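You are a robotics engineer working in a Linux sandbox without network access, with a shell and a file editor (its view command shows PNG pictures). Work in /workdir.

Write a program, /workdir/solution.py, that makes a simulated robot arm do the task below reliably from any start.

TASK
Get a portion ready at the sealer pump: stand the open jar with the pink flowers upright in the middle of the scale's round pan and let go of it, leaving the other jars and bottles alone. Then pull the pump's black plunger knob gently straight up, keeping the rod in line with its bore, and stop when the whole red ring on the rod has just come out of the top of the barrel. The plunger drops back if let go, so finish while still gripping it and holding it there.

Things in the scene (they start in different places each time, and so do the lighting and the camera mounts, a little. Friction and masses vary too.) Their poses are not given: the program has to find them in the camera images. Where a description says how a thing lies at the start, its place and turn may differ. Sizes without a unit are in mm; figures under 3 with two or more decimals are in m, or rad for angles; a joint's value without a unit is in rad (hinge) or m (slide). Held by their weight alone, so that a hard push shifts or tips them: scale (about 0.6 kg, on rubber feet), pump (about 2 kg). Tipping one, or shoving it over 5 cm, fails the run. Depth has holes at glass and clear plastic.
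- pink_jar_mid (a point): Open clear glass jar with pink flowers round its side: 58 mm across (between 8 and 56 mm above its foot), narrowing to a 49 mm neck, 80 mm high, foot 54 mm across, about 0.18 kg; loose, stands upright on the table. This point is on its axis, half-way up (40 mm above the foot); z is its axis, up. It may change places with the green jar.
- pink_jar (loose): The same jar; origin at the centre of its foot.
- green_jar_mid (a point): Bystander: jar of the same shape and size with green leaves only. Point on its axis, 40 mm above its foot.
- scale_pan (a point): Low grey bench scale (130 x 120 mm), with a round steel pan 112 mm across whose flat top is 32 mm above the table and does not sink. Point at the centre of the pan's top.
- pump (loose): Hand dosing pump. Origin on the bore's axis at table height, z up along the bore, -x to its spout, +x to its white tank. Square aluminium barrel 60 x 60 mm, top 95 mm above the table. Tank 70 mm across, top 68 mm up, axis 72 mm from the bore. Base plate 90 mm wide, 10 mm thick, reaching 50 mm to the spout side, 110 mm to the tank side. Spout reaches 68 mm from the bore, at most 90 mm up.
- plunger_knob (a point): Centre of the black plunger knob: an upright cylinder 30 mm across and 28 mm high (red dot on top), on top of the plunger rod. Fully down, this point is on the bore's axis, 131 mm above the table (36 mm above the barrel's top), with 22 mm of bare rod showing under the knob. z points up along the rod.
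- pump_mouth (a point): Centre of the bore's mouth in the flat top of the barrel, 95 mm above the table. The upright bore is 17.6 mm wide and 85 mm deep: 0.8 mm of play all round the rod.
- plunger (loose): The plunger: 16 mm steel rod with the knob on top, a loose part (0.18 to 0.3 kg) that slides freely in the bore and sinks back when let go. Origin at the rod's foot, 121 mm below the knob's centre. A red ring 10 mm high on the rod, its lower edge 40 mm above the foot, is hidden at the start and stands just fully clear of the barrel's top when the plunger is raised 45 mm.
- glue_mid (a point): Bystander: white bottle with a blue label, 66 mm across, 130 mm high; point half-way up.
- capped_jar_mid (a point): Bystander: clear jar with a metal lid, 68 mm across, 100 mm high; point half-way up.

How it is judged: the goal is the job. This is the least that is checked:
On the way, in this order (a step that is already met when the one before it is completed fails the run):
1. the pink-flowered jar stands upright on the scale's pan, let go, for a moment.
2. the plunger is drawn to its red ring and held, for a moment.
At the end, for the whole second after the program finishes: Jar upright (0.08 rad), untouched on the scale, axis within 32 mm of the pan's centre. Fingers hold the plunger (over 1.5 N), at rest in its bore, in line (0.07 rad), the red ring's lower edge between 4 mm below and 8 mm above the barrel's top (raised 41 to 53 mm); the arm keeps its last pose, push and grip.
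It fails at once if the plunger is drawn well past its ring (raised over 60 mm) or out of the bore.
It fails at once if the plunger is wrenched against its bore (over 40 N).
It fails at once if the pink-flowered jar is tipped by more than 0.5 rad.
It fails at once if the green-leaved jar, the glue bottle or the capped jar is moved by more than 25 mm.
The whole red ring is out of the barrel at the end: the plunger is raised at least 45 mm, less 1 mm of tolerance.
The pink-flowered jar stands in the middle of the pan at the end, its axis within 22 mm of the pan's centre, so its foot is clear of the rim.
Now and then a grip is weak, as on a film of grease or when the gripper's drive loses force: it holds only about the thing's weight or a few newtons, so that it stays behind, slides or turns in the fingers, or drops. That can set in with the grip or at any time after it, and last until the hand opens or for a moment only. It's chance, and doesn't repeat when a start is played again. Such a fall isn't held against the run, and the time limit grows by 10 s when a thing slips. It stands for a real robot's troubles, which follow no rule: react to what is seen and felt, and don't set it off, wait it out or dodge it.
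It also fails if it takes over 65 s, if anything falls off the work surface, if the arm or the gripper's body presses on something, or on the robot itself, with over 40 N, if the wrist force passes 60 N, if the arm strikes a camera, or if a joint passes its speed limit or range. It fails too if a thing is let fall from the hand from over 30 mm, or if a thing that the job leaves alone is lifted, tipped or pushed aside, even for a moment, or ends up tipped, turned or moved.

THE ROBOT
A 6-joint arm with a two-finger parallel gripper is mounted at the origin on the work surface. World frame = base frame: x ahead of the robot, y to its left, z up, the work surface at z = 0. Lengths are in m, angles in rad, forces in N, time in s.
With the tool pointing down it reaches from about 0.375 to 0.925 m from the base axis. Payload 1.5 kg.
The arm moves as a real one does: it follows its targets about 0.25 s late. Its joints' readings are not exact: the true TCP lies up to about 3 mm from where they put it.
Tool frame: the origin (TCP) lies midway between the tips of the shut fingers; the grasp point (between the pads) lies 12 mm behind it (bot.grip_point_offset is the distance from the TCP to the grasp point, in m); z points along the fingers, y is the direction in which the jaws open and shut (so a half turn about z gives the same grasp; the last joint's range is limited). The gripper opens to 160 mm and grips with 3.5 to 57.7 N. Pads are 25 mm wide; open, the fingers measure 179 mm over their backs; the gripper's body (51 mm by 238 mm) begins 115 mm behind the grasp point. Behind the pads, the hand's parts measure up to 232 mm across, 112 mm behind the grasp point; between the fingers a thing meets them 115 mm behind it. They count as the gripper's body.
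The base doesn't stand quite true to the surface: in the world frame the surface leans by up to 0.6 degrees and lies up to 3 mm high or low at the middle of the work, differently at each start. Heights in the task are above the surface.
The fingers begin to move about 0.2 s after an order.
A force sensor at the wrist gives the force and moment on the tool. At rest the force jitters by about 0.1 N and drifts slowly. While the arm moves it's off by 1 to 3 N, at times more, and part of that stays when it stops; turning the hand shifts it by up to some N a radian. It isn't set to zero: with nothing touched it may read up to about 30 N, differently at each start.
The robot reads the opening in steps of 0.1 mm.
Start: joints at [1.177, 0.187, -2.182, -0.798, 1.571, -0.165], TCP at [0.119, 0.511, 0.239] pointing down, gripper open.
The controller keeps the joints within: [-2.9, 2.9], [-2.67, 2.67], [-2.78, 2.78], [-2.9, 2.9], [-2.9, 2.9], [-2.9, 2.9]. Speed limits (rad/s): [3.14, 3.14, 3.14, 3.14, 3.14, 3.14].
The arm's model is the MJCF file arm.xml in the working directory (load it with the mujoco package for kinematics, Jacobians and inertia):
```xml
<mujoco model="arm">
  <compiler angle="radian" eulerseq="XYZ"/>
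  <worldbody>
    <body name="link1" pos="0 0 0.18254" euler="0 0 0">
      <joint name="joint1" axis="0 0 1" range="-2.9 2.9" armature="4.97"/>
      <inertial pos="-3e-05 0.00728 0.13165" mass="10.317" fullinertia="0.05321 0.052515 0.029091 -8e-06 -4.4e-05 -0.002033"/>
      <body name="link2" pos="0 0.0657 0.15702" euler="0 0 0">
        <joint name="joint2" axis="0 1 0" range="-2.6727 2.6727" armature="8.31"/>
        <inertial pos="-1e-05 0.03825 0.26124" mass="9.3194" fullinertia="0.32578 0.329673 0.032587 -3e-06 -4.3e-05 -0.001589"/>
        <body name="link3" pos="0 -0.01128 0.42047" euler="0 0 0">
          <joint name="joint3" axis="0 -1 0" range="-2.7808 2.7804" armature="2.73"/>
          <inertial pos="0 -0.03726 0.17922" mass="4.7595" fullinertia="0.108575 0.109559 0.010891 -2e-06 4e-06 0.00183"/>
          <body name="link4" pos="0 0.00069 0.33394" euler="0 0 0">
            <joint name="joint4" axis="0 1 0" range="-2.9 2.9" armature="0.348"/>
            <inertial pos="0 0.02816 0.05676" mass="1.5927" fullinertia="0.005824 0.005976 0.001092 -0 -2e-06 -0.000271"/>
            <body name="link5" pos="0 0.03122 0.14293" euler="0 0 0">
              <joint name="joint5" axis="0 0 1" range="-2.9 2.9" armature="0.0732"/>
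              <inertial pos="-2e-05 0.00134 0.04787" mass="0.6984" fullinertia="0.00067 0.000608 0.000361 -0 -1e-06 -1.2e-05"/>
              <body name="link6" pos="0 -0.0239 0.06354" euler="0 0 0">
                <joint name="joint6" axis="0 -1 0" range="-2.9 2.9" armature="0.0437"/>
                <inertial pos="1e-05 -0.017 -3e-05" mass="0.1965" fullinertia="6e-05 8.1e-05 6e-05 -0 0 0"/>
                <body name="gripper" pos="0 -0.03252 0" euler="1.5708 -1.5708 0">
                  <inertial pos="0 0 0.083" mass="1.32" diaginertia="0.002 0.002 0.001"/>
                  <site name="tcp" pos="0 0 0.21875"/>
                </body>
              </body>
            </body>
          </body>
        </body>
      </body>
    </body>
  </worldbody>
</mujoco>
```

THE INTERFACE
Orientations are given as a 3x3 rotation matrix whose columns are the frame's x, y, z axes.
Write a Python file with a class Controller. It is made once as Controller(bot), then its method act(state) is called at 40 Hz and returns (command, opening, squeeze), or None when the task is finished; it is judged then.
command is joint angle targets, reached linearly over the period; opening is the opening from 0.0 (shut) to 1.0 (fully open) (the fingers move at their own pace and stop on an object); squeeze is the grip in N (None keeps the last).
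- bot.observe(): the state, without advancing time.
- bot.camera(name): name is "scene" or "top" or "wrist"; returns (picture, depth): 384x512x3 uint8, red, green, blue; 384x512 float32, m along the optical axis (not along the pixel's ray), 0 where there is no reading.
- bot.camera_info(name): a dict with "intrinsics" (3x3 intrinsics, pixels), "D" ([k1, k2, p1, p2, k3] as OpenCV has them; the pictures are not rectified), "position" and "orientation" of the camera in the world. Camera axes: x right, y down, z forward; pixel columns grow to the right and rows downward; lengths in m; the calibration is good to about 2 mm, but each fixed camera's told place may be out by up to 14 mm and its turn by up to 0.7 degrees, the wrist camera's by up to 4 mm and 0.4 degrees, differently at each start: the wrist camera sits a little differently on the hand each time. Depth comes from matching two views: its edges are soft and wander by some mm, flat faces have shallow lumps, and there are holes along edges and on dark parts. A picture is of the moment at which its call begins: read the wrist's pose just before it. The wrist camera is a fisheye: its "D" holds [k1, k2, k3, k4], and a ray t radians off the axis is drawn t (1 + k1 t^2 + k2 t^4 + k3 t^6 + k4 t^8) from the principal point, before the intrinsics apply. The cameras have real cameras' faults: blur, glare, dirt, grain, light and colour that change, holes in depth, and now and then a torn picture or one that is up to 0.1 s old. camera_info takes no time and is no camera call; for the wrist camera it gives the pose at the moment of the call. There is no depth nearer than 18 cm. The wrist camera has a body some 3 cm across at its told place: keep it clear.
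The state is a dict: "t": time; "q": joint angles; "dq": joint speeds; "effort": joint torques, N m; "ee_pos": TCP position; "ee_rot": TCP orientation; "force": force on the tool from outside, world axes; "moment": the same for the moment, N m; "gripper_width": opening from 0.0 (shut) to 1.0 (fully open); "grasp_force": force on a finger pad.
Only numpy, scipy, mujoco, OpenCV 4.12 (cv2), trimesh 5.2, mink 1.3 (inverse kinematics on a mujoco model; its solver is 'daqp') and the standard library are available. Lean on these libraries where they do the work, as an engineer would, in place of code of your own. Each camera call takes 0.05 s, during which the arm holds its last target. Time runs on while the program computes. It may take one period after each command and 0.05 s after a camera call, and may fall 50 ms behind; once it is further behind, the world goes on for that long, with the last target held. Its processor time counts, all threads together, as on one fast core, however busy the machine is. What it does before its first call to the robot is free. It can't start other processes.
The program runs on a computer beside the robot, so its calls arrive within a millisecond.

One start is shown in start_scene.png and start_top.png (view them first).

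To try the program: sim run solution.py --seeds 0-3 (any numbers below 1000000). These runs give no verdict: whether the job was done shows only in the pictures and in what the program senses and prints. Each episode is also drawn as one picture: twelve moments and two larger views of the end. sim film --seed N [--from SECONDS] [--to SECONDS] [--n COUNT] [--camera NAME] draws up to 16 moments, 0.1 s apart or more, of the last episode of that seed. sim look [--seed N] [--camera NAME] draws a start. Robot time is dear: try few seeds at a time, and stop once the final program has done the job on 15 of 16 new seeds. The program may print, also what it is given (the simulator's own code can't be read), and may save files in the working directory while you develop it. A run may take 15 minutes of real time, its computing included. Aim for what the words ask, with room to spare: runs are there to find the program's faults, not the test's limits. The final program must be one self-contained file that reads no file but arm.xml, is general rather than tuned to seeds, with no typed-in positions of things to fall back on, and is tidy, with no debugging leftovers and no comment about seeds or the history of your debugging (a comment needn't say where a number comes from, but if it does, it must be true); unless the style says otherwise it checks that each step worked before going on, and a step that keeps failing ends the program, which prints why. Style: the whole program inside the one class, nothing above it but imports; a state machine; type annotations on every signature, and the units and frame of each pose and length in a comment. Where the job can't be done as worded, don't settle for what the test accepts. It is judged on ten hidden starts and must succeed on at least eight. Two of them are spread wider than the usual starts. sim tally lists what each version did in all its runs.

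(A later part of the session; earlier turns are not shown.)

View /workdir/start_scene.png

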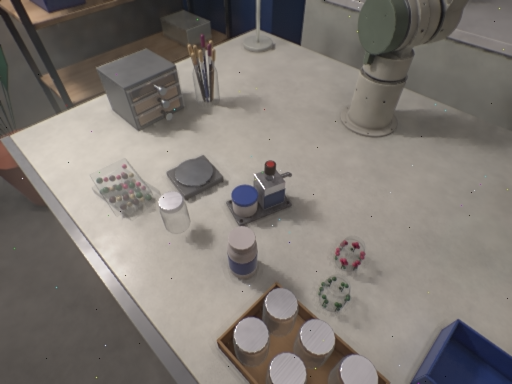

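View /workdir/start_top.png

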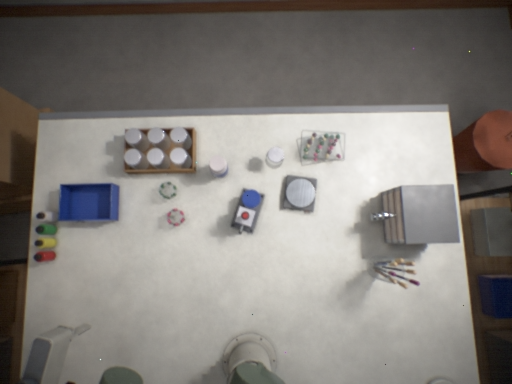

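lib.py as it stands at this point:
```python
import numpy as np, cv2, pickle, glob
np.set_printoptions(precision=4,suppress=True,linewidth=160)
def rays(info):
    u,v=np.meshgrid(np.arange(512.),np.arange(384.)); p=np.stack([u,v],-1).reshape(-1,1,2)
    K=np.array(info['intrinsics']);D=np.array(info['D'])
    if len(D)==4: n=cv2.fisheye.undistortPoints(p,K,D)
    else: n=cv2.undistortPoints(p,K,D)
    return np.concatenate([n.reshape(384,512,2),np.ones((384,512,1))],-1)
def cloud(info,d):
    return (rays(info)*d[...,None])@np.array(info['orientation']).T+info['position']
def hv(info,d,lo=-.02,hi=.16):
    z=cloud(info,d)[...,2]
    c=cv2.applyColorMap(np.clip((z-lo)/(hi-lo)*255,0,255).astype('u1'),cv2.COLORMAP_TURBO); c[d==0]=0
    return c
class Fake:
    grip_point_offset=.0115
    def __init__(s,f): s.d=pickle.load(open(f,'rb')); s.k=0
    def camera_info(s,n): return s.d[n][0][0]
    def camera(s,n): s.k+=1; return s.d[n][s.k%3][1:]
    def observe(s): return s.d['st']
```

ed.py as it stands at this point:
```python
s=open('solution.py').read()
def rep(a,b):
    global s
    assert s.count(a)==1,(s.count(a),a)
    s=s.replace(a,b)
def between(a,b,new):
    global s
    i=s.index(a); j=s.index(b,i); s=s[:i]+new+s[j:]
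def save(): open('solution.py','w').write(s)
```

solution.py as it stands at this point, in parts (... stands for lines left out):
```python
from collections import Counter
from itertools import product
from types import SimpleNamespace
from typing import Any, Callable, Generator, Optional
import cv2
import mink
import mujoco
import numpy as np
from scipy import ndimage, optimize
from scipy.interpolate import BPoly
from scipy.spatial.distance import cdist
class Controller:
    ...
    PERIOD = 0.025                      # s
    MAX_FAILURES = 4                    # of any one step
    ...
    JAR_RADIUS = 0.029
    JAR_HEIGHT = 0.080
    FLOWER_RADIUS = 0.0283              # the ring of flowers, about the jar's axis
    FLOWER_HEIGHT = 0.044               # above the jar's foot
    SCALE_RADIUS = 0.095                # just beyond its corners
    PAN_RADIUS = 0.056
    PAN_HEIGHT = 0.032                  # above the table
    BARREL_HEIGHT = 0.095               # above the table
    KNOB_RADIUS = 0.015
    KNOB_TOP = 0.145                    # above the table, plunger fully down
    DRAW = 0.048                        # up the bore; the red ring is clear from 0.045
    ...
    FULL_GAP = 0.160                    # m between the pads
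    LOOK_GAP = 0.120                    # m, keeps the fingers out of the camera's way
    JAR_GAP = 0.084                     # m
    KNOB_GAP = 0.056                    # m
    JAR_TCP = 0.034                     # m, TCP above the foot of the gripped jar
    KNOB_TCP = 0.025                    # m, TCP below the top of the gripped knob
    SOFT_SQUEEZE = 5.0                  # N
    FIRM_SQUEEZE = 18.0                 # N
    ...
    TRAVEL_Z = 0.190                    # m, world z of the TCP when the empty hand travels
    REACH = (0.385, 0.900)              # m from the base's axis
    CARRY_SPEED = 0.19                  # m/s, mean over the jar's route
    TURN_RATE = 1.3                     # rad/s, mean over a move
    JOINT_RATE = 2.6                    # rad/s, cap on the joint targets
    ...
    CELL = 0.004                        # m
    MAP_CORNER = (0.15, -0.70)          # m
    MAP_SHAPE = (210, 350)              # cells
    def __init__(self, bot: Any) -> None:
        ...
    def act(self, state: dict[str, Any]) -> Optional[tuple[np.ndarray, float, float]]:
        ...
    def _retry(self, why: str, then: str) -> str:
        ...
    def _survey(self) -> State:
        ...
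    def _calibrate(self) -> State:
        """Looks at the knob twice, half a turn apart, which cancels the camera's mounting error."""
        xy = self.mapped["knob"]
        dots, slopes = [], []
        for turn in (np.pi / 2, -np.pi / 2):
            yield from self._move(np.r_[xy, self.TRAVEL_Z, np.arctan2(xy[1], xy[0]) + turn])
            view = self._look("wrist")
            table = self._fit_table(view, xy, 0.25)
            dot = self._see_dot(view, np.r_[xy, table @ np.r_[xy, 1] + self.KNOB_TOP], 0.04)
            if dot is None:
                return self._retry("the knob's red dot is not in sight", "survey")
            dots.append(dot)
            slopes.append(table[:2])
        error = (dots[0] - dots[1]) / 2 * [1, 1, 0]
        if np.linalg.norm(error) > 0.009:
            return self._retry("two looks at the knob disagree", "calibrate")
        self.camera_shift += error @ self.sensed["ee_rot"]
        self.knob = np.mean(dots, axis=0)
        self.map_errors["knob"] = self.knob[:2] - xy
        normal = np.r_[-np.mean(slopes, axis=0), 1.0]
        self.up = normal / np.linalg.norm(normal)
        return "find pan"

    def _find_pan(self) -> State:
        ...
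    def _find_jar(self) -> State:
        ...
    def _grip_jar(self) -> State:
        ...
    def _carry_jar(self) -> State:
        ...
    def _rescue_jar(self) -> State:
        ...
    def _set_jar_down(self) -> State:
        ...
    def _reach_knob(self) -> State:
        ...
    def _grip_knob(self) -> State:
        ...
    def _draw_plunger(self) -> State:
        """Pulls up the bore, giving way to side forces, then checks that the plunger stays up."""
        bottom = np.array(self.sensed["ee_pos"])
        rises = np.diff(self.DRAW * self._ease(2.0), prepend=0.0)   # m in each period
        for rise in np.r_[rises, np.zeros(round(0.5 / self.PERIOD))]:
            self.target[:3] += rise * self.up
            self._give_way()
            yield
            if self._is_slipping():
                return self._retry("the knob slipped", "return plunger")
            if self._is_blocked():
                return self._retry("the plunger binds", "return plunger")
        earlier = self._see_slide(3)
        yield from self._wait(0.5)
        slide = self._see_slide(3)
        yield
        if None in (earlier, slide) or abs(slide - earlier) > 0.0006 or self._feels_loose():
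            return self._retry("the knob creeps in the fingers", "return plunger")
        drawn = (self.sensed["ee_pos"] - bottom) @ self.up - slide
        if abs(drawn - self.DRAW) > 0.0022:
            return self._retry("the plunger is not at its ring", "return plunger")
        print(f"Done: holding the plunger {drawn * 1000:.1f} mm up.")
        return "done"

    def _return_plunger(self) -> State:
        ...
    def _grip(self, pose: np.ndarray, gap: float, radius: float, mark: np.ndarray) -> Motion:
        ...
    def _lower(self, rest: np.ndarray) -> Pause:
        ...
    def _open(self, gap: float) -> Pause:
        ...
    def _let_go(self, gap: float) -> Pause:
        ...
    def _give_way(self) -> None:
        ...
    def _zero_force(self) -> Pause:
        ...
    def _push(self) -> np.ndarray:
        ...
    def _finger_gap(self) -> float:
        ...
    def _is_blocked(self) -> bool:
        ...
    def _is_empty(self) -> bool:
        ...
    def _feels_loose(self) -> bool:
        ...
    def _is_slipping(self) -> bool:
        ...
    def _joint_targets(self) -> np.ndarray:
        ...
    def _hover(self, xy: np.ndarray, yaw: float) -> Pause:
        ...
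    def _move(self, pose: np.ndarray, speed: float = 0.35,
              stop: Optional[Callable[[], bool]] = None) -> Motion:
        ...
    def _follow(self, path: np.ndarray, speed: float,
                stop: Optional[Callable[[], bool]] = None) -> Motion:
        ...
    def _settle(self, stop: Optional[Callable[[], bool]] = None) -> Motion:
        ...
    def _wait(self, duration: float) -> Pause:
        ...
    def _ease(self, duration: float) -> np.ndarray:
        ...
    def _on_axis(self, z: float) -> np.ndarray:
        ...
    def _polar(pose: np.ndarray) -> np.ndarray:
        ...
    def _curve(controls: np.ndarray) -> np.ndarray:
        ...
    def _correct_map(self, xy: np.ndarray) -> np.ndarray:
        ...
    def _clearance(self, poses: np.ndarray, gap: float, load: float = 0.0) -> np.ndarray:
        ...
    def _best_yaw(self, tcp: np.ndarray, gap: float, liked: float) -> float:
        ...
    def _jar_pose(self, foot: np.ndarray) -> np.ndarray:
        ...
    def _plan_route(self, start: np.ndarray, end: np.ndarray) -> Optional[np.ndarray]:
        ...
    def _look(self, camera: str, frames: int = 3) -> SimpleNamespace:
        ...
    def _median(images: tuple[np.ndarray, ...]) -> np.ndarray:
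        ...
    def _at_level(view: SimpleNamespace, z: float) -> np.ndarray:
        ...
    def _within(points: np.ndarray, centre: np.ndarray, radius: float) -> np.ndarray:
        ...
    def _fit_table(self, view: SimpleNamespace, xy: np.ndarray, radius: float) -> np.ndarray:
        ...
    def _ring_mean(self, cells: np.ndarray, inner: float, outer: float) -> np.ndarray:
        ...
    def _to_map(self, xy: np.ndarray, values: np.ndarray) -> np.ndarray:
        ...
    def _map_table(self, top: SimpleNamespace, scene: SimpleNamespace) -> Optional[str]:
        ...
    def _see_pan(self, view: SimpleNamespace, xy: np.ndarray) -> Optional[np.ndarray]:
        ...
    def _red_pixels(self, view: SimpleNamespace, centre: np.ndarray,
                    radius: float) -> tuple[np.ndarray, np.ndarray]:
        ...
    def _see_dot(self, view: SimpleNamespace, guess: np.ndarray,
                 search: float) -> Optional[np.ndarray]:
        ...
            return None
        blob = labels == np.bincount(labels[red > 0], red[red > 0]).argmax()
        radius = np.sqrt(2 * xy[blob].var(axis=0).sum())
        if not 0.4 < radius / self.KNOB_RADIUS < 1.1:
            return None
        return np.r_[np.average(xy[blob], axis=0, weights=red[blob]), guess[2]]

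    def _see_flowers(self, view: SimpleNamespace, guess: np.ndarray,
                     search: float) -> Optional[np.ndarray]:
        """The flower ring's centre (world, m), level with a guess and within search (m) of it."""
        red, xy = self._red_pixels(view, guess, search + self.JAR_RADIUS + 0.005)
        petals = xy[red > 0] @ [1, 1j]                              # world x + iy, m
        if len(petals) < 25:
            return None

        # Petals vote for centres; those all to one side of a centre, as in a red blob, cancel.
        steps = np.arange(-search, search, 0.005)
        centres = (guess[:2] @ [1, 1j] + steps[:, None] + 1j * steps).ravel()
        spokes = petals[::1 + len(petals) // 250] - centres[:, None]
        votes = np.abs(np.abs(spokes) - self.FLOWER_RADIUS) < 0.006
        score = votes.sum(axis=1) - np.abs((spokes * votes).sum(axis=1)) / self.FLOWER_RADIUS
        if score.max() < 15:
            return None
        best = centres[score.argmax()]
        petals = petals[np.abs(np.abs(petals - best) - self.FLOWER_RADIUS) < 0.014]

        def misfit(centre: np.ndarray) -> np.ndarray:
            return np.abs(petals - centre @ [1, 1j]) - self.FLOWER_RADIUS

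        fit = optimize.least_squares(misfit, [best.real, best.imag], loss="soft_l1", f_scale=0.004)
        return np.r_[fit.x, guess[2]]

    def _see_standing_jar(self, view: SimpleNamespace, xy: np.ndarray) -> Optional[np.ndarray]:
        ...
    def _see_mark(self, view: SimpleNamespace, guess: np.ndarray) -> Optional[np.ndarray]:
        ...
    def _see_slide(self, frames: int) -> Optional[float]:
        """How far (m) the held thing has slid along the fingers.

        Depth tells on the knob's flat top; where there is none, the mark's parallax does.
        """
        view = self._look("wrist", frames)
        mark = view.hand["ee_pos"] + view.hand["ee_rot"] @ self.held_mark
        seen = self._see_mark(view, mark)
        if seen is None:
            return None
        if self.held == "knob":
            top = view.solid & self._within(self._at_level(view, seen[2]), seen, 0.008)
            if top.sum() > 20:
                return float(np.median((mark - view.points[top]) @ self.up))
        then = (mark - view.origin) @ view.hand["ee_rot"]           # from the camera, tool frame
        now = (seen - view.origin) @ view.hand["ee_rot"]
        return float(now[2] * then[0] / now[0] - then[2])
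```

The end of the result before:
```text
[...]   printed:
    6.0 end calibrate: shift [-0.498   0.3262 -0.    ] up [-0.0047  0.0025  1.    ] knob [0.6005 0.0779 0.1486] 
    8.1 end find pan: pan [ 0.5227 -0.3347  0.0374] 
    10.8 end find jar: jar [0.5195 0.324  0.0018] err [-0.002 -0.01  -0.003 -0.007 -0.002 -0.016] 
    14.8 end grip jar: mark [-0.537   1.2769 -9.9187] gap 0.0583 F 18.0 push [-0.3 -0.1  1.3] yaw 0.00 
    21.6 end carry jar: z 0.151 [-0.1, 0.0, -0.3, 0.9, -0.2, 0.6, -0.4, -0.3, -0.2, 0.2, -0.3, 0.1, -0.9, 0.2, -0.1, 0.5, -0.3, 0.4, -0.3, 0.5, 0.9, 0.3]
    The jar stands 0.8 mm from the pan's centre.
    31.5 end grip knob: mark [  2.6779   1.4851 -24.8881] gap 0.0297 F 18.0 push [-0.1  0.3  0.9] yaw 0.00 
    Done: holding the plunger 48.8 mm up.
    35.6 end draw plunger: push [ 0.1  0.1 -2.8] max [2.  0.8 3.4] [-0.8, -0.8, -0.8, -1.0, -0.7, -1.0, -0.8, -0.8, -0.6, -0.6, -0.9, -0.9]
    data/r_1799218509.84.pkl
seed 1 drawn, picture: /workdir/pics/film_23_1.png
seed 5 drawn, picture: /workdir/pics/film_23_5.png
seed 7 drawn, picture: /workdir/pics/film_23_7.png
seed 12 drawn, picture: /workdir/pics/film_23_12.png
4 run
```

```bash
cd /workdir; cat > an3.py <<'E'
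from lib import *; import sys
T=[]
for f in sorted(glob.glob('data/r_*'))[-int(sys.argv[1]):]:
    log,pics,info=pickle.load(open(f,'rb')); k=info['knob']; print(f)
    W=[p for p in pics if p[1]=='wrist' and ('knob' in p[0] or 'plunger' in p[0])]
    for p in (W[0],W[4],W[-1]):
        d=np.zeros((384,512)); d[120:280,160:350]=p[5]/1e4; X=cloud(p[3],d)[d>0]+p[2]['ee_rot']@info['shift']; r=np.linalg.norm(X[:,:2]-k[:2],axis=1)
        z=X[:,2]; top=np.median(z[(r<.008)&(z>k[2]-.005)]); m=(r<.03)&(r>.012)&(abs(z-k[2]+.05)<.008); bar=np.median(z[m]); tab=np.median(z[(r<.15)&(abs(z-k[2]+.145)<.006)])
        print('   top-barrel-50 %.1f  top-table-145 %.1f  barrel z err %.1f n %d'%((top-bar)*1e3-50,(top-tab)*1e3-145,(bar-k[2]+.05)*1e3,m.sum()))
    S=pics[-3:]; i=S[0][3]; im=np.median([p[4] for p in S],0).astype('u1')
    c=(k-i['position'])@i['orientation']; u,v=(i['intrinsics']@(c/c[2]))[:2].astype(int)
    T.append(cv2.resize(im[v-35:v+35,u-32:u+32,::-1],None,fx=6,fy=6,interpolation=2))
while len(T)%4: T.append(T[0]*0)
cv2.imwrite('pics/m.png',np.vstack([np.hstack(T[k:k+4]) for k in range(0,len(T),4)]))
E
python an3.py 4
```

View /workdir/pics/m.png

View /workdir/pics/film_23_12.png

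```text
data/r_1799218504.62.pkl
   top-barrel-50 0.4  top-table-145 -0.2  barrel z err -0.5 n 311
   top-barrel-50 0.5  top-table-145 0.2  barrel z err -0.5 n 361
   top-barrel-50 48.4  top-table-145 48.0  barrel z err -0.4 n 363
data/r_1799218506.12.pkl
   top-barrel-50 0.7  top-table-145 0.1  barrel z err -0.3 n 306
   top-barrel-50 0.2  top-table-145 -0.3  barrel z err -0.4 n 375
   top-barrel-50 48.3  top-table-145 47.5  barrel z err -0.6 n 370
data/r_1799218506.24.pkl
   top-barrel-50 1.2  top-table-145 1.8  barrel z err 0.1 n 312
   top-barrel-50 0.8  top-table-145 1.4  barrel z err 0.3 n 381
   top-barrel-50 48.9  top-table-145 49.5  barrel z err 0.0 n 378
data/r_1799218509.84.pkl
   top-barrel-50 0.6  top-table-145 0.6  barrel z err 0.2 n 311
   top-barrel-50 0.7  top-table-145 0.7  barrel z err 0.3 n 369
   top-barrel-50 48.6  top-table-145 48.5  barrel z err 0.2 n 369
```

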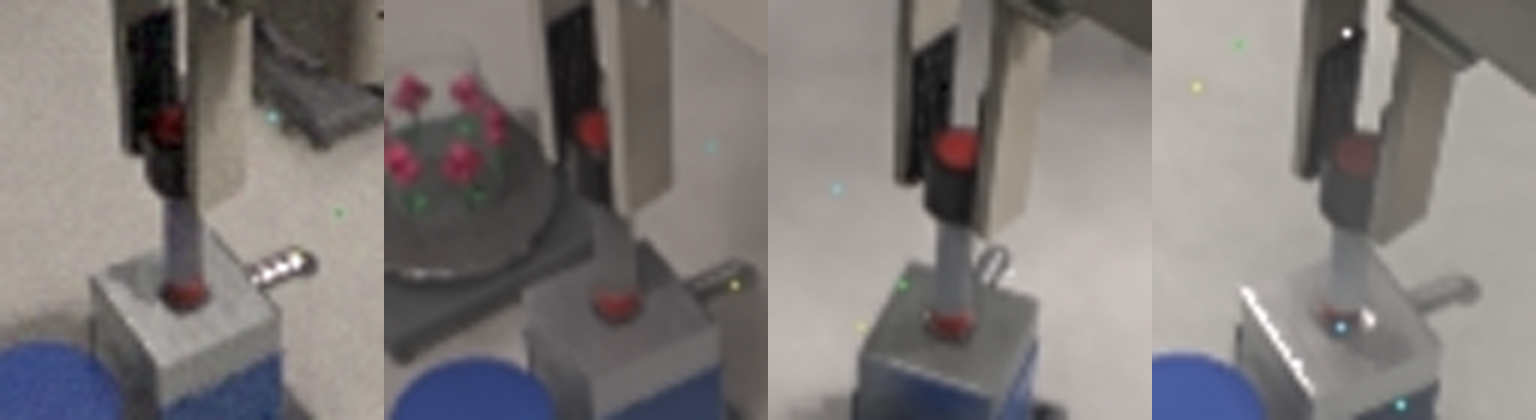

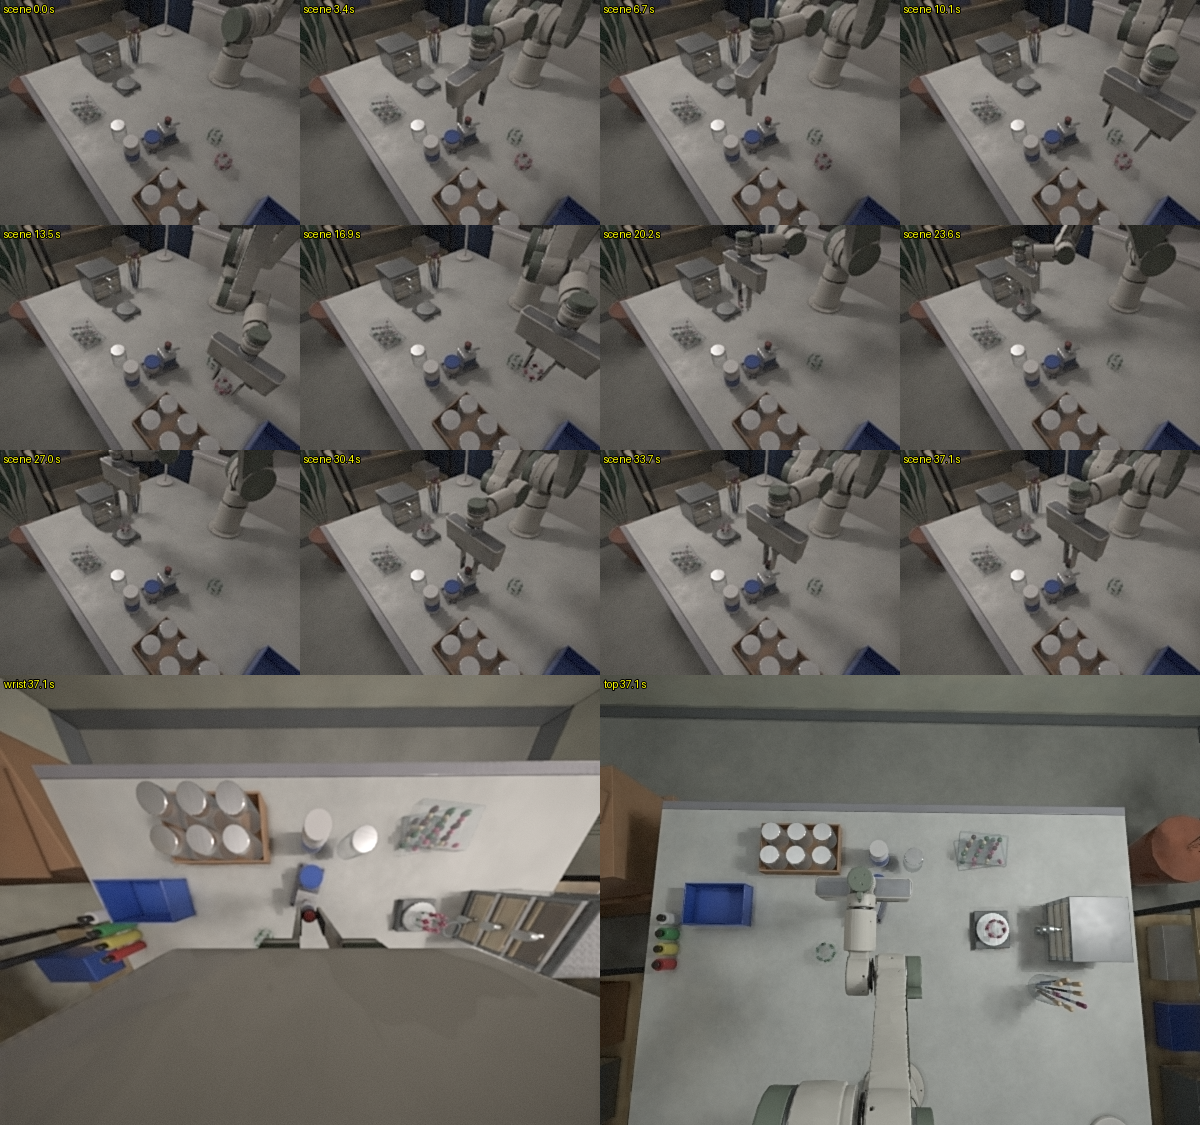

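```bash
cd /workdir; python - <<'E'
from ed import *
rep('''        bottom = np.array(self.sensed["ee_pos"])
''','''        bottom = self.sensed["ee_pos"] @ self.up - (self._see_slide(3) or 0.0)      # m up the bore
''')
rep('''(self.sensed["ee_pos"] - bottom) @ self.up - slide''','''self.sensed["ee_pos"] @ self.up - slide - bottom''')
save()
E
cat solution.py hook.py > dev.py; sim run dev.py --seeds 9,14,20-25 | grep -v drawn
```

```text
seed 9: ran (34.91 s, 0.08 s of it while the program computed)
  peaks (forces smoothed over 0.04 s; joint_speed as a share of its limit): {'wrist_N': 6.14, 'joint_speed': 0.83}
  printed:
    6.2 end calibrate: shift [-0.0891 -1.9084 -0.    ] up [0.0085 0.0012 1.    ] knob [0.5879 0.0183 0.1471] 
    8.3 end find pan: pan [ 0.3743 -0.3522  0.0373] 
    10.7 end find jar: jar [0.4945 0.1878 0.0023] err [-0.018 -0.006 -0.012 -0.008 -0.015 -0.008] 
    14.7 end grip jar: mark [ 0.3646 -1.1814 -9.9101] gap 0.0581 F 18.0 push [ 0.1 -0.   1.1] yaw 0.26 
    20.1 end carry jar: z 0.096 [0.2, -0.1, -0.2, -0.0, -0.0, -0.2, -0.0, -0.3, -0.3, -0.4, -0.5, -0.3, -0.2, -0.2, -0.4, -0.2, -0.1, -0.0]
    The jar stands 1.2 mm from the pan's centre.
    29.2 end grip knob: mark [ -0.0995  -0.4775 -24.8855] gap 0.0297 F 18.0 push [ 0.3 -0.1  0.7] yaw 0.52 [-0.2]
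    Done: holding the plunger 47.8 mm up.
    33.5 end draw plunger: push [ 0.2  0.  -2.2] max [2.7 0.9 3. ] [-0.1, -0.1, 0.1, -0.1, -0.1, 0.0, 0.0, -0.2, -0.2, -0.1, -0.1, -0.1]
    data/r_1799218848.20.pkl
seed 14: ran (36.02 s, 0.09 s of it while the program computed)
  peaks (forces smoothed over 0.04 s; joint_speed as a share of its limit): {'wrist_N': 4.77, 'joint_speed': 0.82}
  printed:
    6.2 end calibrate: shift [ 2.5567 -0.9729 -0.0001] up [-0.0027  0.0014  1.    ] knob [0.631  0.0142 0.1454] 
    8.2 end find pan: pan [ 0.4389 -0.356   0.0334] 
    11.1 end find jar: jar [ 0.4234  0.3401 -0.0018] err [ 0.001 -0.014 -0.003 -0.012  0.005 -0.016] 
    15.3 end grip jar: mark [ 0.0821  0.0778 -9.9465] gap 0.0579 F 18.0 push [-0.5 -0.2  0.8] yaw -0.79 
    21.6 end carry jar: z 0.092 [0.0, -0.0, -0.0, -0.1, -0.2, -0.1, -0.2, -0.1, -0.0, -0.4, -0.4, -0.5, -0.5, -0.5, -0.5, -1.3, -1.0, -1.4, -1.3, -1.0, -1.6]
    The jar stands 1.9 mm from the pan's centre.
    30.3 end grip knob: mark [  0.3046   1.0201 -24.889 ] gap 0.0297 F 18.0 push [-0.2  0.2  0.8] yaw -1.31 [-1.2]
    Done: holding the plunger 47.8 mm up.
    34.6 end draw plunger: push [ 0.  0. -3.] max [2.9 0.9 4. ] [-1.2, -1.0, -1.1, -1.2, -1.1, -1.0, -1.2, -1.1, -1.2, -1.2, -1.1, -1.1]
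    data/r_1799218853.21.pkl
seed 20: ran (34.77 s, 0.17 s of it while the program computed)
  peaks (forces smoothed over 0.04 s; joint_speed as a share of its limit): {'wrist_N': 5.64, 'joint_speed': 0.72}
  printed:
    6.4 end calibrate: shift [ 0.4609 -0.1567 -0.    ] up [-0.0049  0.0037  1.    ] knob [ 0.5114 -0.0963  0.1493] 
    8.5 end find pan: pan [ 0.4467 -0.3026  0.0374] 
    11.0 end find jar: jar [0.5429 0.2579 0.0022] err [ 0.001  0.012 -0.003  0.013  0.001  0.006] 
    15.0 end grip jar: mark [ 2.1281  0.6977 -9.908 ] gap 0.0570 F 18.0 push [-0.4  0.1  1.1] yaw 0.00 
    20.9 end carry jar: z 0.096 [0.1, 0.5, -0.1, -0.2, -0.6, -0.3, -0.1, -0.3, -0.4, -1.2, -1.1, -1.2, -0.9, -1.6, -1.7, -1.7, -2.2, -2.3, -2.2]
    The jar stands 1.1 mm from the pan's centre.
    29.1 end grip knob: mark [ -0.7234  -1.2804 -24.9306] gap 0.0297 F 18.0 push [ 0.1 -0.1  0.9] yaw 0.00 [0.1]
    Done: holding the plunger 48.0 mm up.
    33.3 end draw plunger: push [-0.2 -0.3 -2.2] max [1.1 1.1 2.4] [0.1, 0.0, -0.1, -0.0, 0.1, 0.1, 0.1, 0.0, 0.1, 0.1, 0.1, 0.0]
    data/r_1799218850.24.pkl
seed 21: ran (36.21 s, 0.38 s of it while the program computed)
  peaks (forces smoothed over 0.04 s; joint_speed as a share of its limit): {'wrist_N': 3.97, 'joint_speed': 0.82}
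  printed:
    5.9 end calibrate: shift [-0.617  -0.8901  0.0001] up [0.0107 0.0026 0.9999] knob [0.4715 0.0213 0.1502] 
    7.9 end find pan: pan [ 0.4574 -0.3428  0.0393] 
    10.2 end find jar: jar [0.6078 0.1893 0.0034] err [-0.011 -0.011 -0.009 -0.015 -0.014 -0.015] 
    14.2 end grip jar: mark [ 0.0858 -0.7856 -9.9137] gap 0.0583 F 18.0 push [-0.3  0.1  0.9] yaw -1.31 
    20.5 end carry jar: z 0.153 [0.0, -0.0, -0.1, 0.2, 0.3, -0.0, 0.2, 0.0, 0.3, -0.2, 0.2, -0.7, -0.2, -1.9, -0.3, -0.5, -0.3, -0.4, -0.7, -0.9]
    The jar stands 1.6 mm from the pan's centre.
    30.5 end grip knob: mark [ -0.9669  -0.6152 -24.9708] gap 0.0297 F 18.0 push [-0.2 -0.   0.5] yaw -1.31 [-0.6]
    Done: holding the plunger 47.8 mm up.
    34.8 end draw plunger: push [-0.   0.1 -2.6] max [1.  0.7 3.5] [-0.5, -0.3, -0.5, -0.3, -0.6, -0.4, -0.4, -0.3, -0.5, -0.5, -0.5, -0.4]
    data/r_1799218851.67.pkl
seed 22: ran (33.08 s, 0.08 s of it while the program computed)
  peaks (forces smoothed over 0.04 s; joint_speed as a share of its limit): {'wrist_N': 5.22, 'joint_speed': 0.77}
  printed:
    6.3 end calibrate: shift [ 2.2381 -1.1003 -0.    ] up [0.0058 0.0008 1.    ] knob [ 0.6188 -0.0074  0.1411] 
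    8.3 end find pan: pan [ 0.4774 -0.2402  0.0299] 
    10.2 end find jar: jar [ 0.4306  0.1369 -0.0036] err [-0.003  0.001  0.003  0.004  0.005  0.001] 
    14.3 end grip jar: mark [-0.7899 -0.752  -9.9094] gap 0.0565 F 18.0 push [-0.2 -0.   1.1] yaw 0.00 
    18.7 end carry jar: z 0.089 [0.0, -0.1, 0.4, 0.6, 0.4, 0.4, 0.4, 0.2, 0.6, 0.4, 0.4, -0.0, -0.0, 0.0, -0.0]
    The jar stands 1.1 mm from the pan's centre.
    27.4 end grip knob: mark [  0.5021   0.9368 -24.8957] gap 0.0297 F 18.0 push [0.  0.1 0.8] yaw 0.00 [-1.7]
    Done: holding the plunger 47.9 mm up.
    31.6 end draw plunger: push [ 0.1  0.1 -2.6] max [1.5 0.5 3.4] [-1.7, -1.8, -1.7, -1.8, -1.8, -1.6, -1.7, -1.7, -1.7, -1.7, -1.7, -1.8]
    data/r_1799218900.74.pkl
seed 23: ran (33.93 s, 0.1 s of it while the program computed)
  peaks (forces smoothed over 0.04 s; joint_speed as a share of its limit): {'wrist_N': 3.58, 'joint_speed': 0.73}
  printed:
    5.7 end calibrate: shift [ 2.0092 -0.936  -0.    ] up [-0.0017  0.0031  1.    ] knob [0.4511 0.1034 0.1513] 
    7.7 end find pan: pan [ 0.6018 -0.2972  0.0408] 
    9.9 end find jar: jar [0.5453 0.1929 0.0061] err [-0.003  0.007  0.004  0.011 -0.005  0.005] 
    14.1 end grip jar: mark [ 0.7654 -0.3979 -9.9159] gap 0.0565 F 18.0 push [-0.6 -0.4  1.4] yaw 0.79 
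    19.3 end carry jar: z 0.100 [-0.0, 0.0, -0.2, -0.4, -0.2, -0.2, 0.0, -0.2, 0.8, 0.4, 0.6, 0.6, 0.7, 1.2, 0.6, 0.8, 1.0]
    The jar stands 1.1 mm from the pan's centre.
    28.2 end grip knob: mark [  0.3774   0.0763 -24.9342] gap 0.0295 F 18.0 push [-0.4  0.2  0.9] yaw 0.79 [-0.4]
    Done: holding the plunger 47.8 mm up.
    32.5 end draw plunger: push [ 0.1 -0.3 -3. ] max [1.3 0.6 3.5] [-0.3, -0.3, -0.3, -0.4, -0.3, -0.2, -0.4, -0.1, -0.3, -0.4, -0.3, -0.2]
    data/r_1799218905.00.pkl
seed 24: ran (33.9 s, 0.07 s of it while the program computed)
  peaks (forces smoothed over 0.04 s; joint_speed as a share of its limit): {'wrist_N': 4.34, 'joint_speed': 0.81}
  printed:
    5.8 end calibrate: shift [-2.0557  2.7756 -0.0002] up [-0.0043 -0.0106  0.9999] knob [0.4233 0.0394 0.1419] 
    7.7 end find pan: pan [ 0.4907 -0.3296  0.0265] 
    10.0 end find jar: jar [ 0.6423  0.1599 -0.0005] err [ 0.013 -0.017  0.009 -0.018  0.008 -0.024] 
    14.1 end grip jar: mark [-0.6436 -0.3033 -9.9045] gap 0.0582 F 18.0 push [-0.4 -0.1  1.3] yaw 0.00 
    19.1 end carry jar: z 0.085 [0.1, -0.1, 0.2, 0.3, 0.2, 0.4, 0.3, 1.0, 1.1, 0.7, 0.7, 0.6, 0.1, 0.1, 0.4, 0.4, 0.5]
    The jar stands 0.4 mm from the pan's centre.
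    28.2 end grip knob: mark [  0.1733   0.1948 -24.9421] gap 0.0297 F 18.0 push [ 0.  -0.1  0.6] yaw 0.00 [-2.1]
    Done: holding the plunger 48.0 mm up.
    32.5 end draw plunger: push [ 0.1  0.1 -2.9] max [1.4 0.6 3.5] [-2.3, -2.2, -2.1, -2.3, -2.3, -1.9, -2.0, -2.0, -2.1, -2.1, -2.1, -2.2]
    data/r_1799218906.09.pkl
seed 25: ran (34.96 s, 0.08 s of it while the program computed)
  peaks (forces smoothed over 0.04 s; joint_speed as a share of its limit): {'wrist_N': 5.12, 'joint_speed': 0.74}
  printed:
    6.4 end calibrate: shift [ 2.8937  2.5976 -0.0002] up [0.0089 0.0004 1.    ] knob [ 0.5146 -0.108   0.1453] 
    8.5 end find pan: pan [ 0.4671 -0.3689  0.0339] 
    10.9 end find jar: jar [ 0.4526  0.1842 -0.    ] err [0.009 0.    0.009 0.003 0.011 0.   ] 
    14.9 end grip jar: mark [-0.3826  1.0969 -9.9229] gap 0.0567 F 18.0 push [-0.  -0.3  0.6] yaw 0.00 
    20.4 end carry jar: z 0.093 [0.1, 0.1, 0.2, 0.1, 0.0, 0.0, 0.1, 0.2, 0.1, 0.0, 0.3, 0.1, 0.3, -0.4, -0.1, 0.0, 0.2, 0.4]
    The jar stands 1.7 mm from the pan's centre.
    29.3 end grip knob: mark [  0.1842  -0.1254 -24.9214] gap 0.0297 F 18.0 push [-0.1 -0.1  0.5] yaw 0.00 [-1.9]
    Done: holding the plunger 47.8 mm up.
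    33.5 end draw plunger: push [ 0.2 -0.3 -2. ] max [1.2 0.9 2.8] [-1.7, -2.0, -2.0, -1.8, -2.0, -1.8, -1.9, -1.9, -2.0, -2.0, -1.8, -1.8]
    data/r_1799218910.68.pkl
8 run
```

```bash
cd /workdir; python - <<'E'
from ed import *
rep('''        if self.held == "knob":
            top = view.solid & self._within(self._at_level(view, seen[2]), seen, 0.008)
            if top.sum() > 20:
                return float(np.median((mark - view.points[top]) @ self.up))
''','''        top = self._range_dot(view, seen) if self.held == "knob" else None
        if top is not None:
            return float((mark - top) @ self.up)
''')
rep('''    def _see_flowers''','''    def _range_dot(self, view: SimpleNamespace, dot: np.ndarray) -> Optional[np.ndarray]:
        """The dot (world, m) moved along its ray to the depth measured there, if there is any."""
        middle = view.solid & self._within(self._at_level(view, dot[2]), dot, self.KNOB_RADIUS / 2)
        if middle.sum() < 20:
            return None
        ray = dot - view.origin
        return view.origin + ray * (np.median(view.points[middle, 2]) - view.origin[2]) / ray[2]

    def _see_flowers''')
rep('''            dots.append(dot)
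''','''            top = self._range_dot(view, dot)
            dots.append(dot if top is None else top)
''')
save()
from lib import *
for f in sorted(glob.glob('data/r_*')):
    log=pickle.load(open(f,'rb'))[0]; print(round(min(l[0]['grasp_force'] for l in log if l[1] in('carry jar','draw plunger')),1),end=' ')
E
cat > inj.py <<'E'

def inject(s, st):
    d=s.__dict__; d.setdefault('used',set()); d.setdefault('loose',False); d.setdefault('t0',{})
    t=st['t']-s.t0.setdefault(s.state,st['t'])
    for state,when,kind in PLAN:
        if s.state==state and state not in s.used and (t>=when if when>=0 else np.linalg.norm(st['ee_pos'][:2]-s.pan[:2])<-when):
            s.used.add(state); print('INJECT',state,kind,round(st['t'],1),st['ee_pos'])
            if kind=='fake': st['grasp_force']=2.
            else: s.loose=kind; s.until=st['t']+(.45 if kind=='brief' else 99)
    if s.loose and (s.gap>0 or st['t']>s.until): s.loose=False
    if s.loose: st['grasp_force']=18.
def alter(s, st, r):
    return (r[0],(s.held_gap+.002)/.16,r[2]) if s.loose else r
E
r(){ (cat solution.py hook.py inj.py; echo "PLAN=$2") > inj$1.py; sim run inj$1.py --seeds $1 | grep -v "end calib\|end find pan\|end grip"; }
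r 2 "[('carry jar',0,'stay'),('draw plunger',0,'stay')]"; r 3 "[('carry jar',3.2,'brief'),('draw plunger',1.8,'brief')]"; r 4 "[('carry jar',3.0,'fake'),('draw plunger',2.6,'fake')]";  r 6 "[('carry jar',-.14,'fake')]"
```

```text
18.0 18.0 18.0 18.0 18.0 18.0 18.0 18.0 18.0 18.0 18.0 18.0 18.0 seed 2: ran (58.48 s, 0.23 s of it while the program computed)
  peaks (forces smoothed over 0.04 s; joint_speed as a share of its limit): {'wrist_N': 5.32, 'joint_speed': 0.82}
  printed:
    10.9 end find jar: jar [0.6291 0.3202 0.0041] err [-0.016 -0.001 -0.013 -0.003 -0.013 -0.012] 
    INJECT carry jar stay 15.2 [0.6292 0.3199 0.0382]
    'carry jar' failed at 15.9 s: the jar slipped; next: 'rescue jar'.
    15.9 end carry jar: z 0.090 [0.1, 0.8, 19.7, 27.5]
    20.8 end set jar down:  [34.4]
    21.2 end find jar: jar [0.6279 0.3207 0.004 ] err [-0.016 -0.001 -0.013 -0.003 -0.013 -0.012] 
    31.2 end carry jar: z 0.090 [-0.0, -0.1, -0.1, -0.1, -0.0, -0.1, -0.1, 0.3, 0.3, 0.1, 0.7, 0.1, 0.6, 0.7, 0.7, 0.8, 0.4, 0.6, 0.2, 0.6]
    The jar stands 1.2 mm from the pan's centre.
    INJECT draw plunger stay 40.7 [0.5978 0.031  0.1216]
    'draw plunger' failed at 41.6 s: the knob slipped; next: 'return plunger'.
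    41.6 end draw plunger: push [ 0.1 -0.  -0. ] max [0.5 0.9 1. ] [0.1, -0.1, 2.3, 8.9, 11.8]
    44.7 end return plunger:  [15.6]
    'draw plunger' failed at 48.5 s: the knob slipped; next: 'return plunger'.
    48.5 end draw plunger: push [ 0.2  0.  -1.8] max [0.6 0.9 2.3] [0.1, 0.1, 2.1, 8.9, 11.8]
    50.3 end return plunger:  [15.5]
    Done: holding the plunger 48.0 mm up.
    57.0 end draw plunger: push [ 0.   0.1 -2.2] max [2.  0.9 2.8] [0.1, 0.1, 0.3, 0.2, 0.2, 0.3, 0.2, 0.1, 0.3, 0.2, 0.2, 0.2]
    data/r_1799219027.44.pkl
seed 2 drawn, picture: /workdir/pics/film_32_2.png
1 run
seed 3: ran (28.22 s, 0.19 s of it while the program computed)
  peaks (forces smoothed over 0.04 s; joint_speed as a share of its limit): {'wrist_N': 3.35, 'joint_speed': 0.76}
  printed:
    10.7 end find jar: jar [ 0.4775  0.2161 -0.0019] err [-0.003  0.009 -0.007  0.009 -0.001  0.008] 
    INJECT carry jar brief 18.3 [ 0.3975 -0.0186  0.0895]
    'carry jar' failed at 18.7 s: the jar slipped; next: 'rescue jar'.
    18.7 end carry jar: z 0.089 [-0.1, -0.1, -0.0, -0.1, -0.2, -0.2, 0.1, 0.1, 0.2, 0.2, 0.2, 0.2]
    21.5 end set jar down:  [-9.5]
    'find jar' failed at 22.9 s: the pink jar is not seen standing upright; next: 'find jar'.
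    'find jar' failed at 23.8 s: the pink jar is not seen standing upright; next: 'find jar'.
    'find jar' failed at 25.3 s: the pink jar is not seen standing upright; next: 'find jar'.
    Giving up, 'find jar' keeps failing: the pink jar is not seen standing upright.
    data/r_1799219064.79.pkl
seed 3 drawn, picture: /workdir/pics/film_33_3.png
1 run
seed 4: ran (55.07 s, 0.17 s of it while the program computed)
  peaks (forces smoothed over 0.04 s; joint_speed as a share of its limit): {'wrist_N': 4.77, 'joint_speed': 0.74}
  printed:
    11.1 end find jar: jar [0.5494 0.2835 0.0006] err [ 0.009 -0.005  0.012 -0.002  0.003 -0.008] 
    INJECT carry jar fake 18.5 [0.4976 0.0969 0.0939]
    'carry jar' failed at 18.5 s: the jar slipped; next: 'rescue jar'.
    18.5 end carry jar: z 0.093 [0.0, 0.0, 0.0, 0.0, -0.3, 0.0, -0.1, -0.0, -0.1, 0.1]
    23.8 end set jar down:  [0.1]
    24.3 end find jar: jar [0.4734 0.0477 0.0015] err [ 0.009 -0.005  0.012 -0.002  0.003 -0.008] 
    32.9 end carry jar: z 0.093 [-0.1, -0.5, -0.4, -0.3, -0.4, -0.3, -0.1, 0.2, -0.3, -0.7, -0.8, -1.2, -1.8, -1.5, -1.4, -1.3]
    The jar stands 1.0 mm from the pan's centre.
    INJECT draw plunger fake 44.4 [ 0.5587 -0.0929  0.1693]
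    'draw plunger' failed at 44.4 s: the knob slipped; next: 'return plunger'.
    44.4 end draw plunger: push [ 0.   0.  -2.3] max [1.9 0.9 3.1] [0.0, -0.1, -0.0, -0.2, 0.0, 0.1, -0.0, 0.1, -0.1, 0.1]
    Done: holding the plunger 47.9 mm up.
    53.6 end draw plunger: push [ 0.1 -0.1 -2.3] max [1.9 0.9 3.1] [-0.2, -0.1, -0.0, -0.2, -0.1, 0.1, 0.1, 0.0, -0.1, -0.1, -0.0, 0.1]
    data/r_1799219136.57.pkl
seed 4 drawn, picture: /workdir/pics/film_34_4.png
1 run
seed 6: ran (33.21 s, 0.08 s of it while the program computed)
  peaks (forces smoothed over 0.04 s; joint_speed as a share of its limit): {'wrist_N': 3.38, 'joint_speed': 0.73}
  printed:
    10.4 end find jar: jar [0.5537 0.1771 0.0074] err [0.    0.005 0.002 0.005 0.004 0.001] 
    INJECT carry jar fake 17.8 [ 0.4592 -0.0999  0.0998]
    'carry jar' failed at 17.8 s: the jar slipped; next: 'rescue jar'.
    17.8 end carry jar: z 0.099 [-0.4, -0.5, -0.1, -0.1, -0.2, 0.2, -0.2, 0.4, 1.0, 0.5, 0.8]
    18.8 end rescue jar:  [1.4]
    The jar stands 0.9 mm from the pan's centre.
    Done: holding the plunger 47.9 mm up.
    31.8 end draw plunger: push [-0.1 -0.1 -2.4] max [1.8 0.6 3. ] [0.2, 0.2, 0.0, 0.3, 0.1, 0.3, 0.1, 0.3, 0.3, 0.2, 0.1, 0.2]
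    data/r_1799219179.74.pkl
seed 6 drawn, picture: /workdir/pics/film_35_6.png
1 run
```

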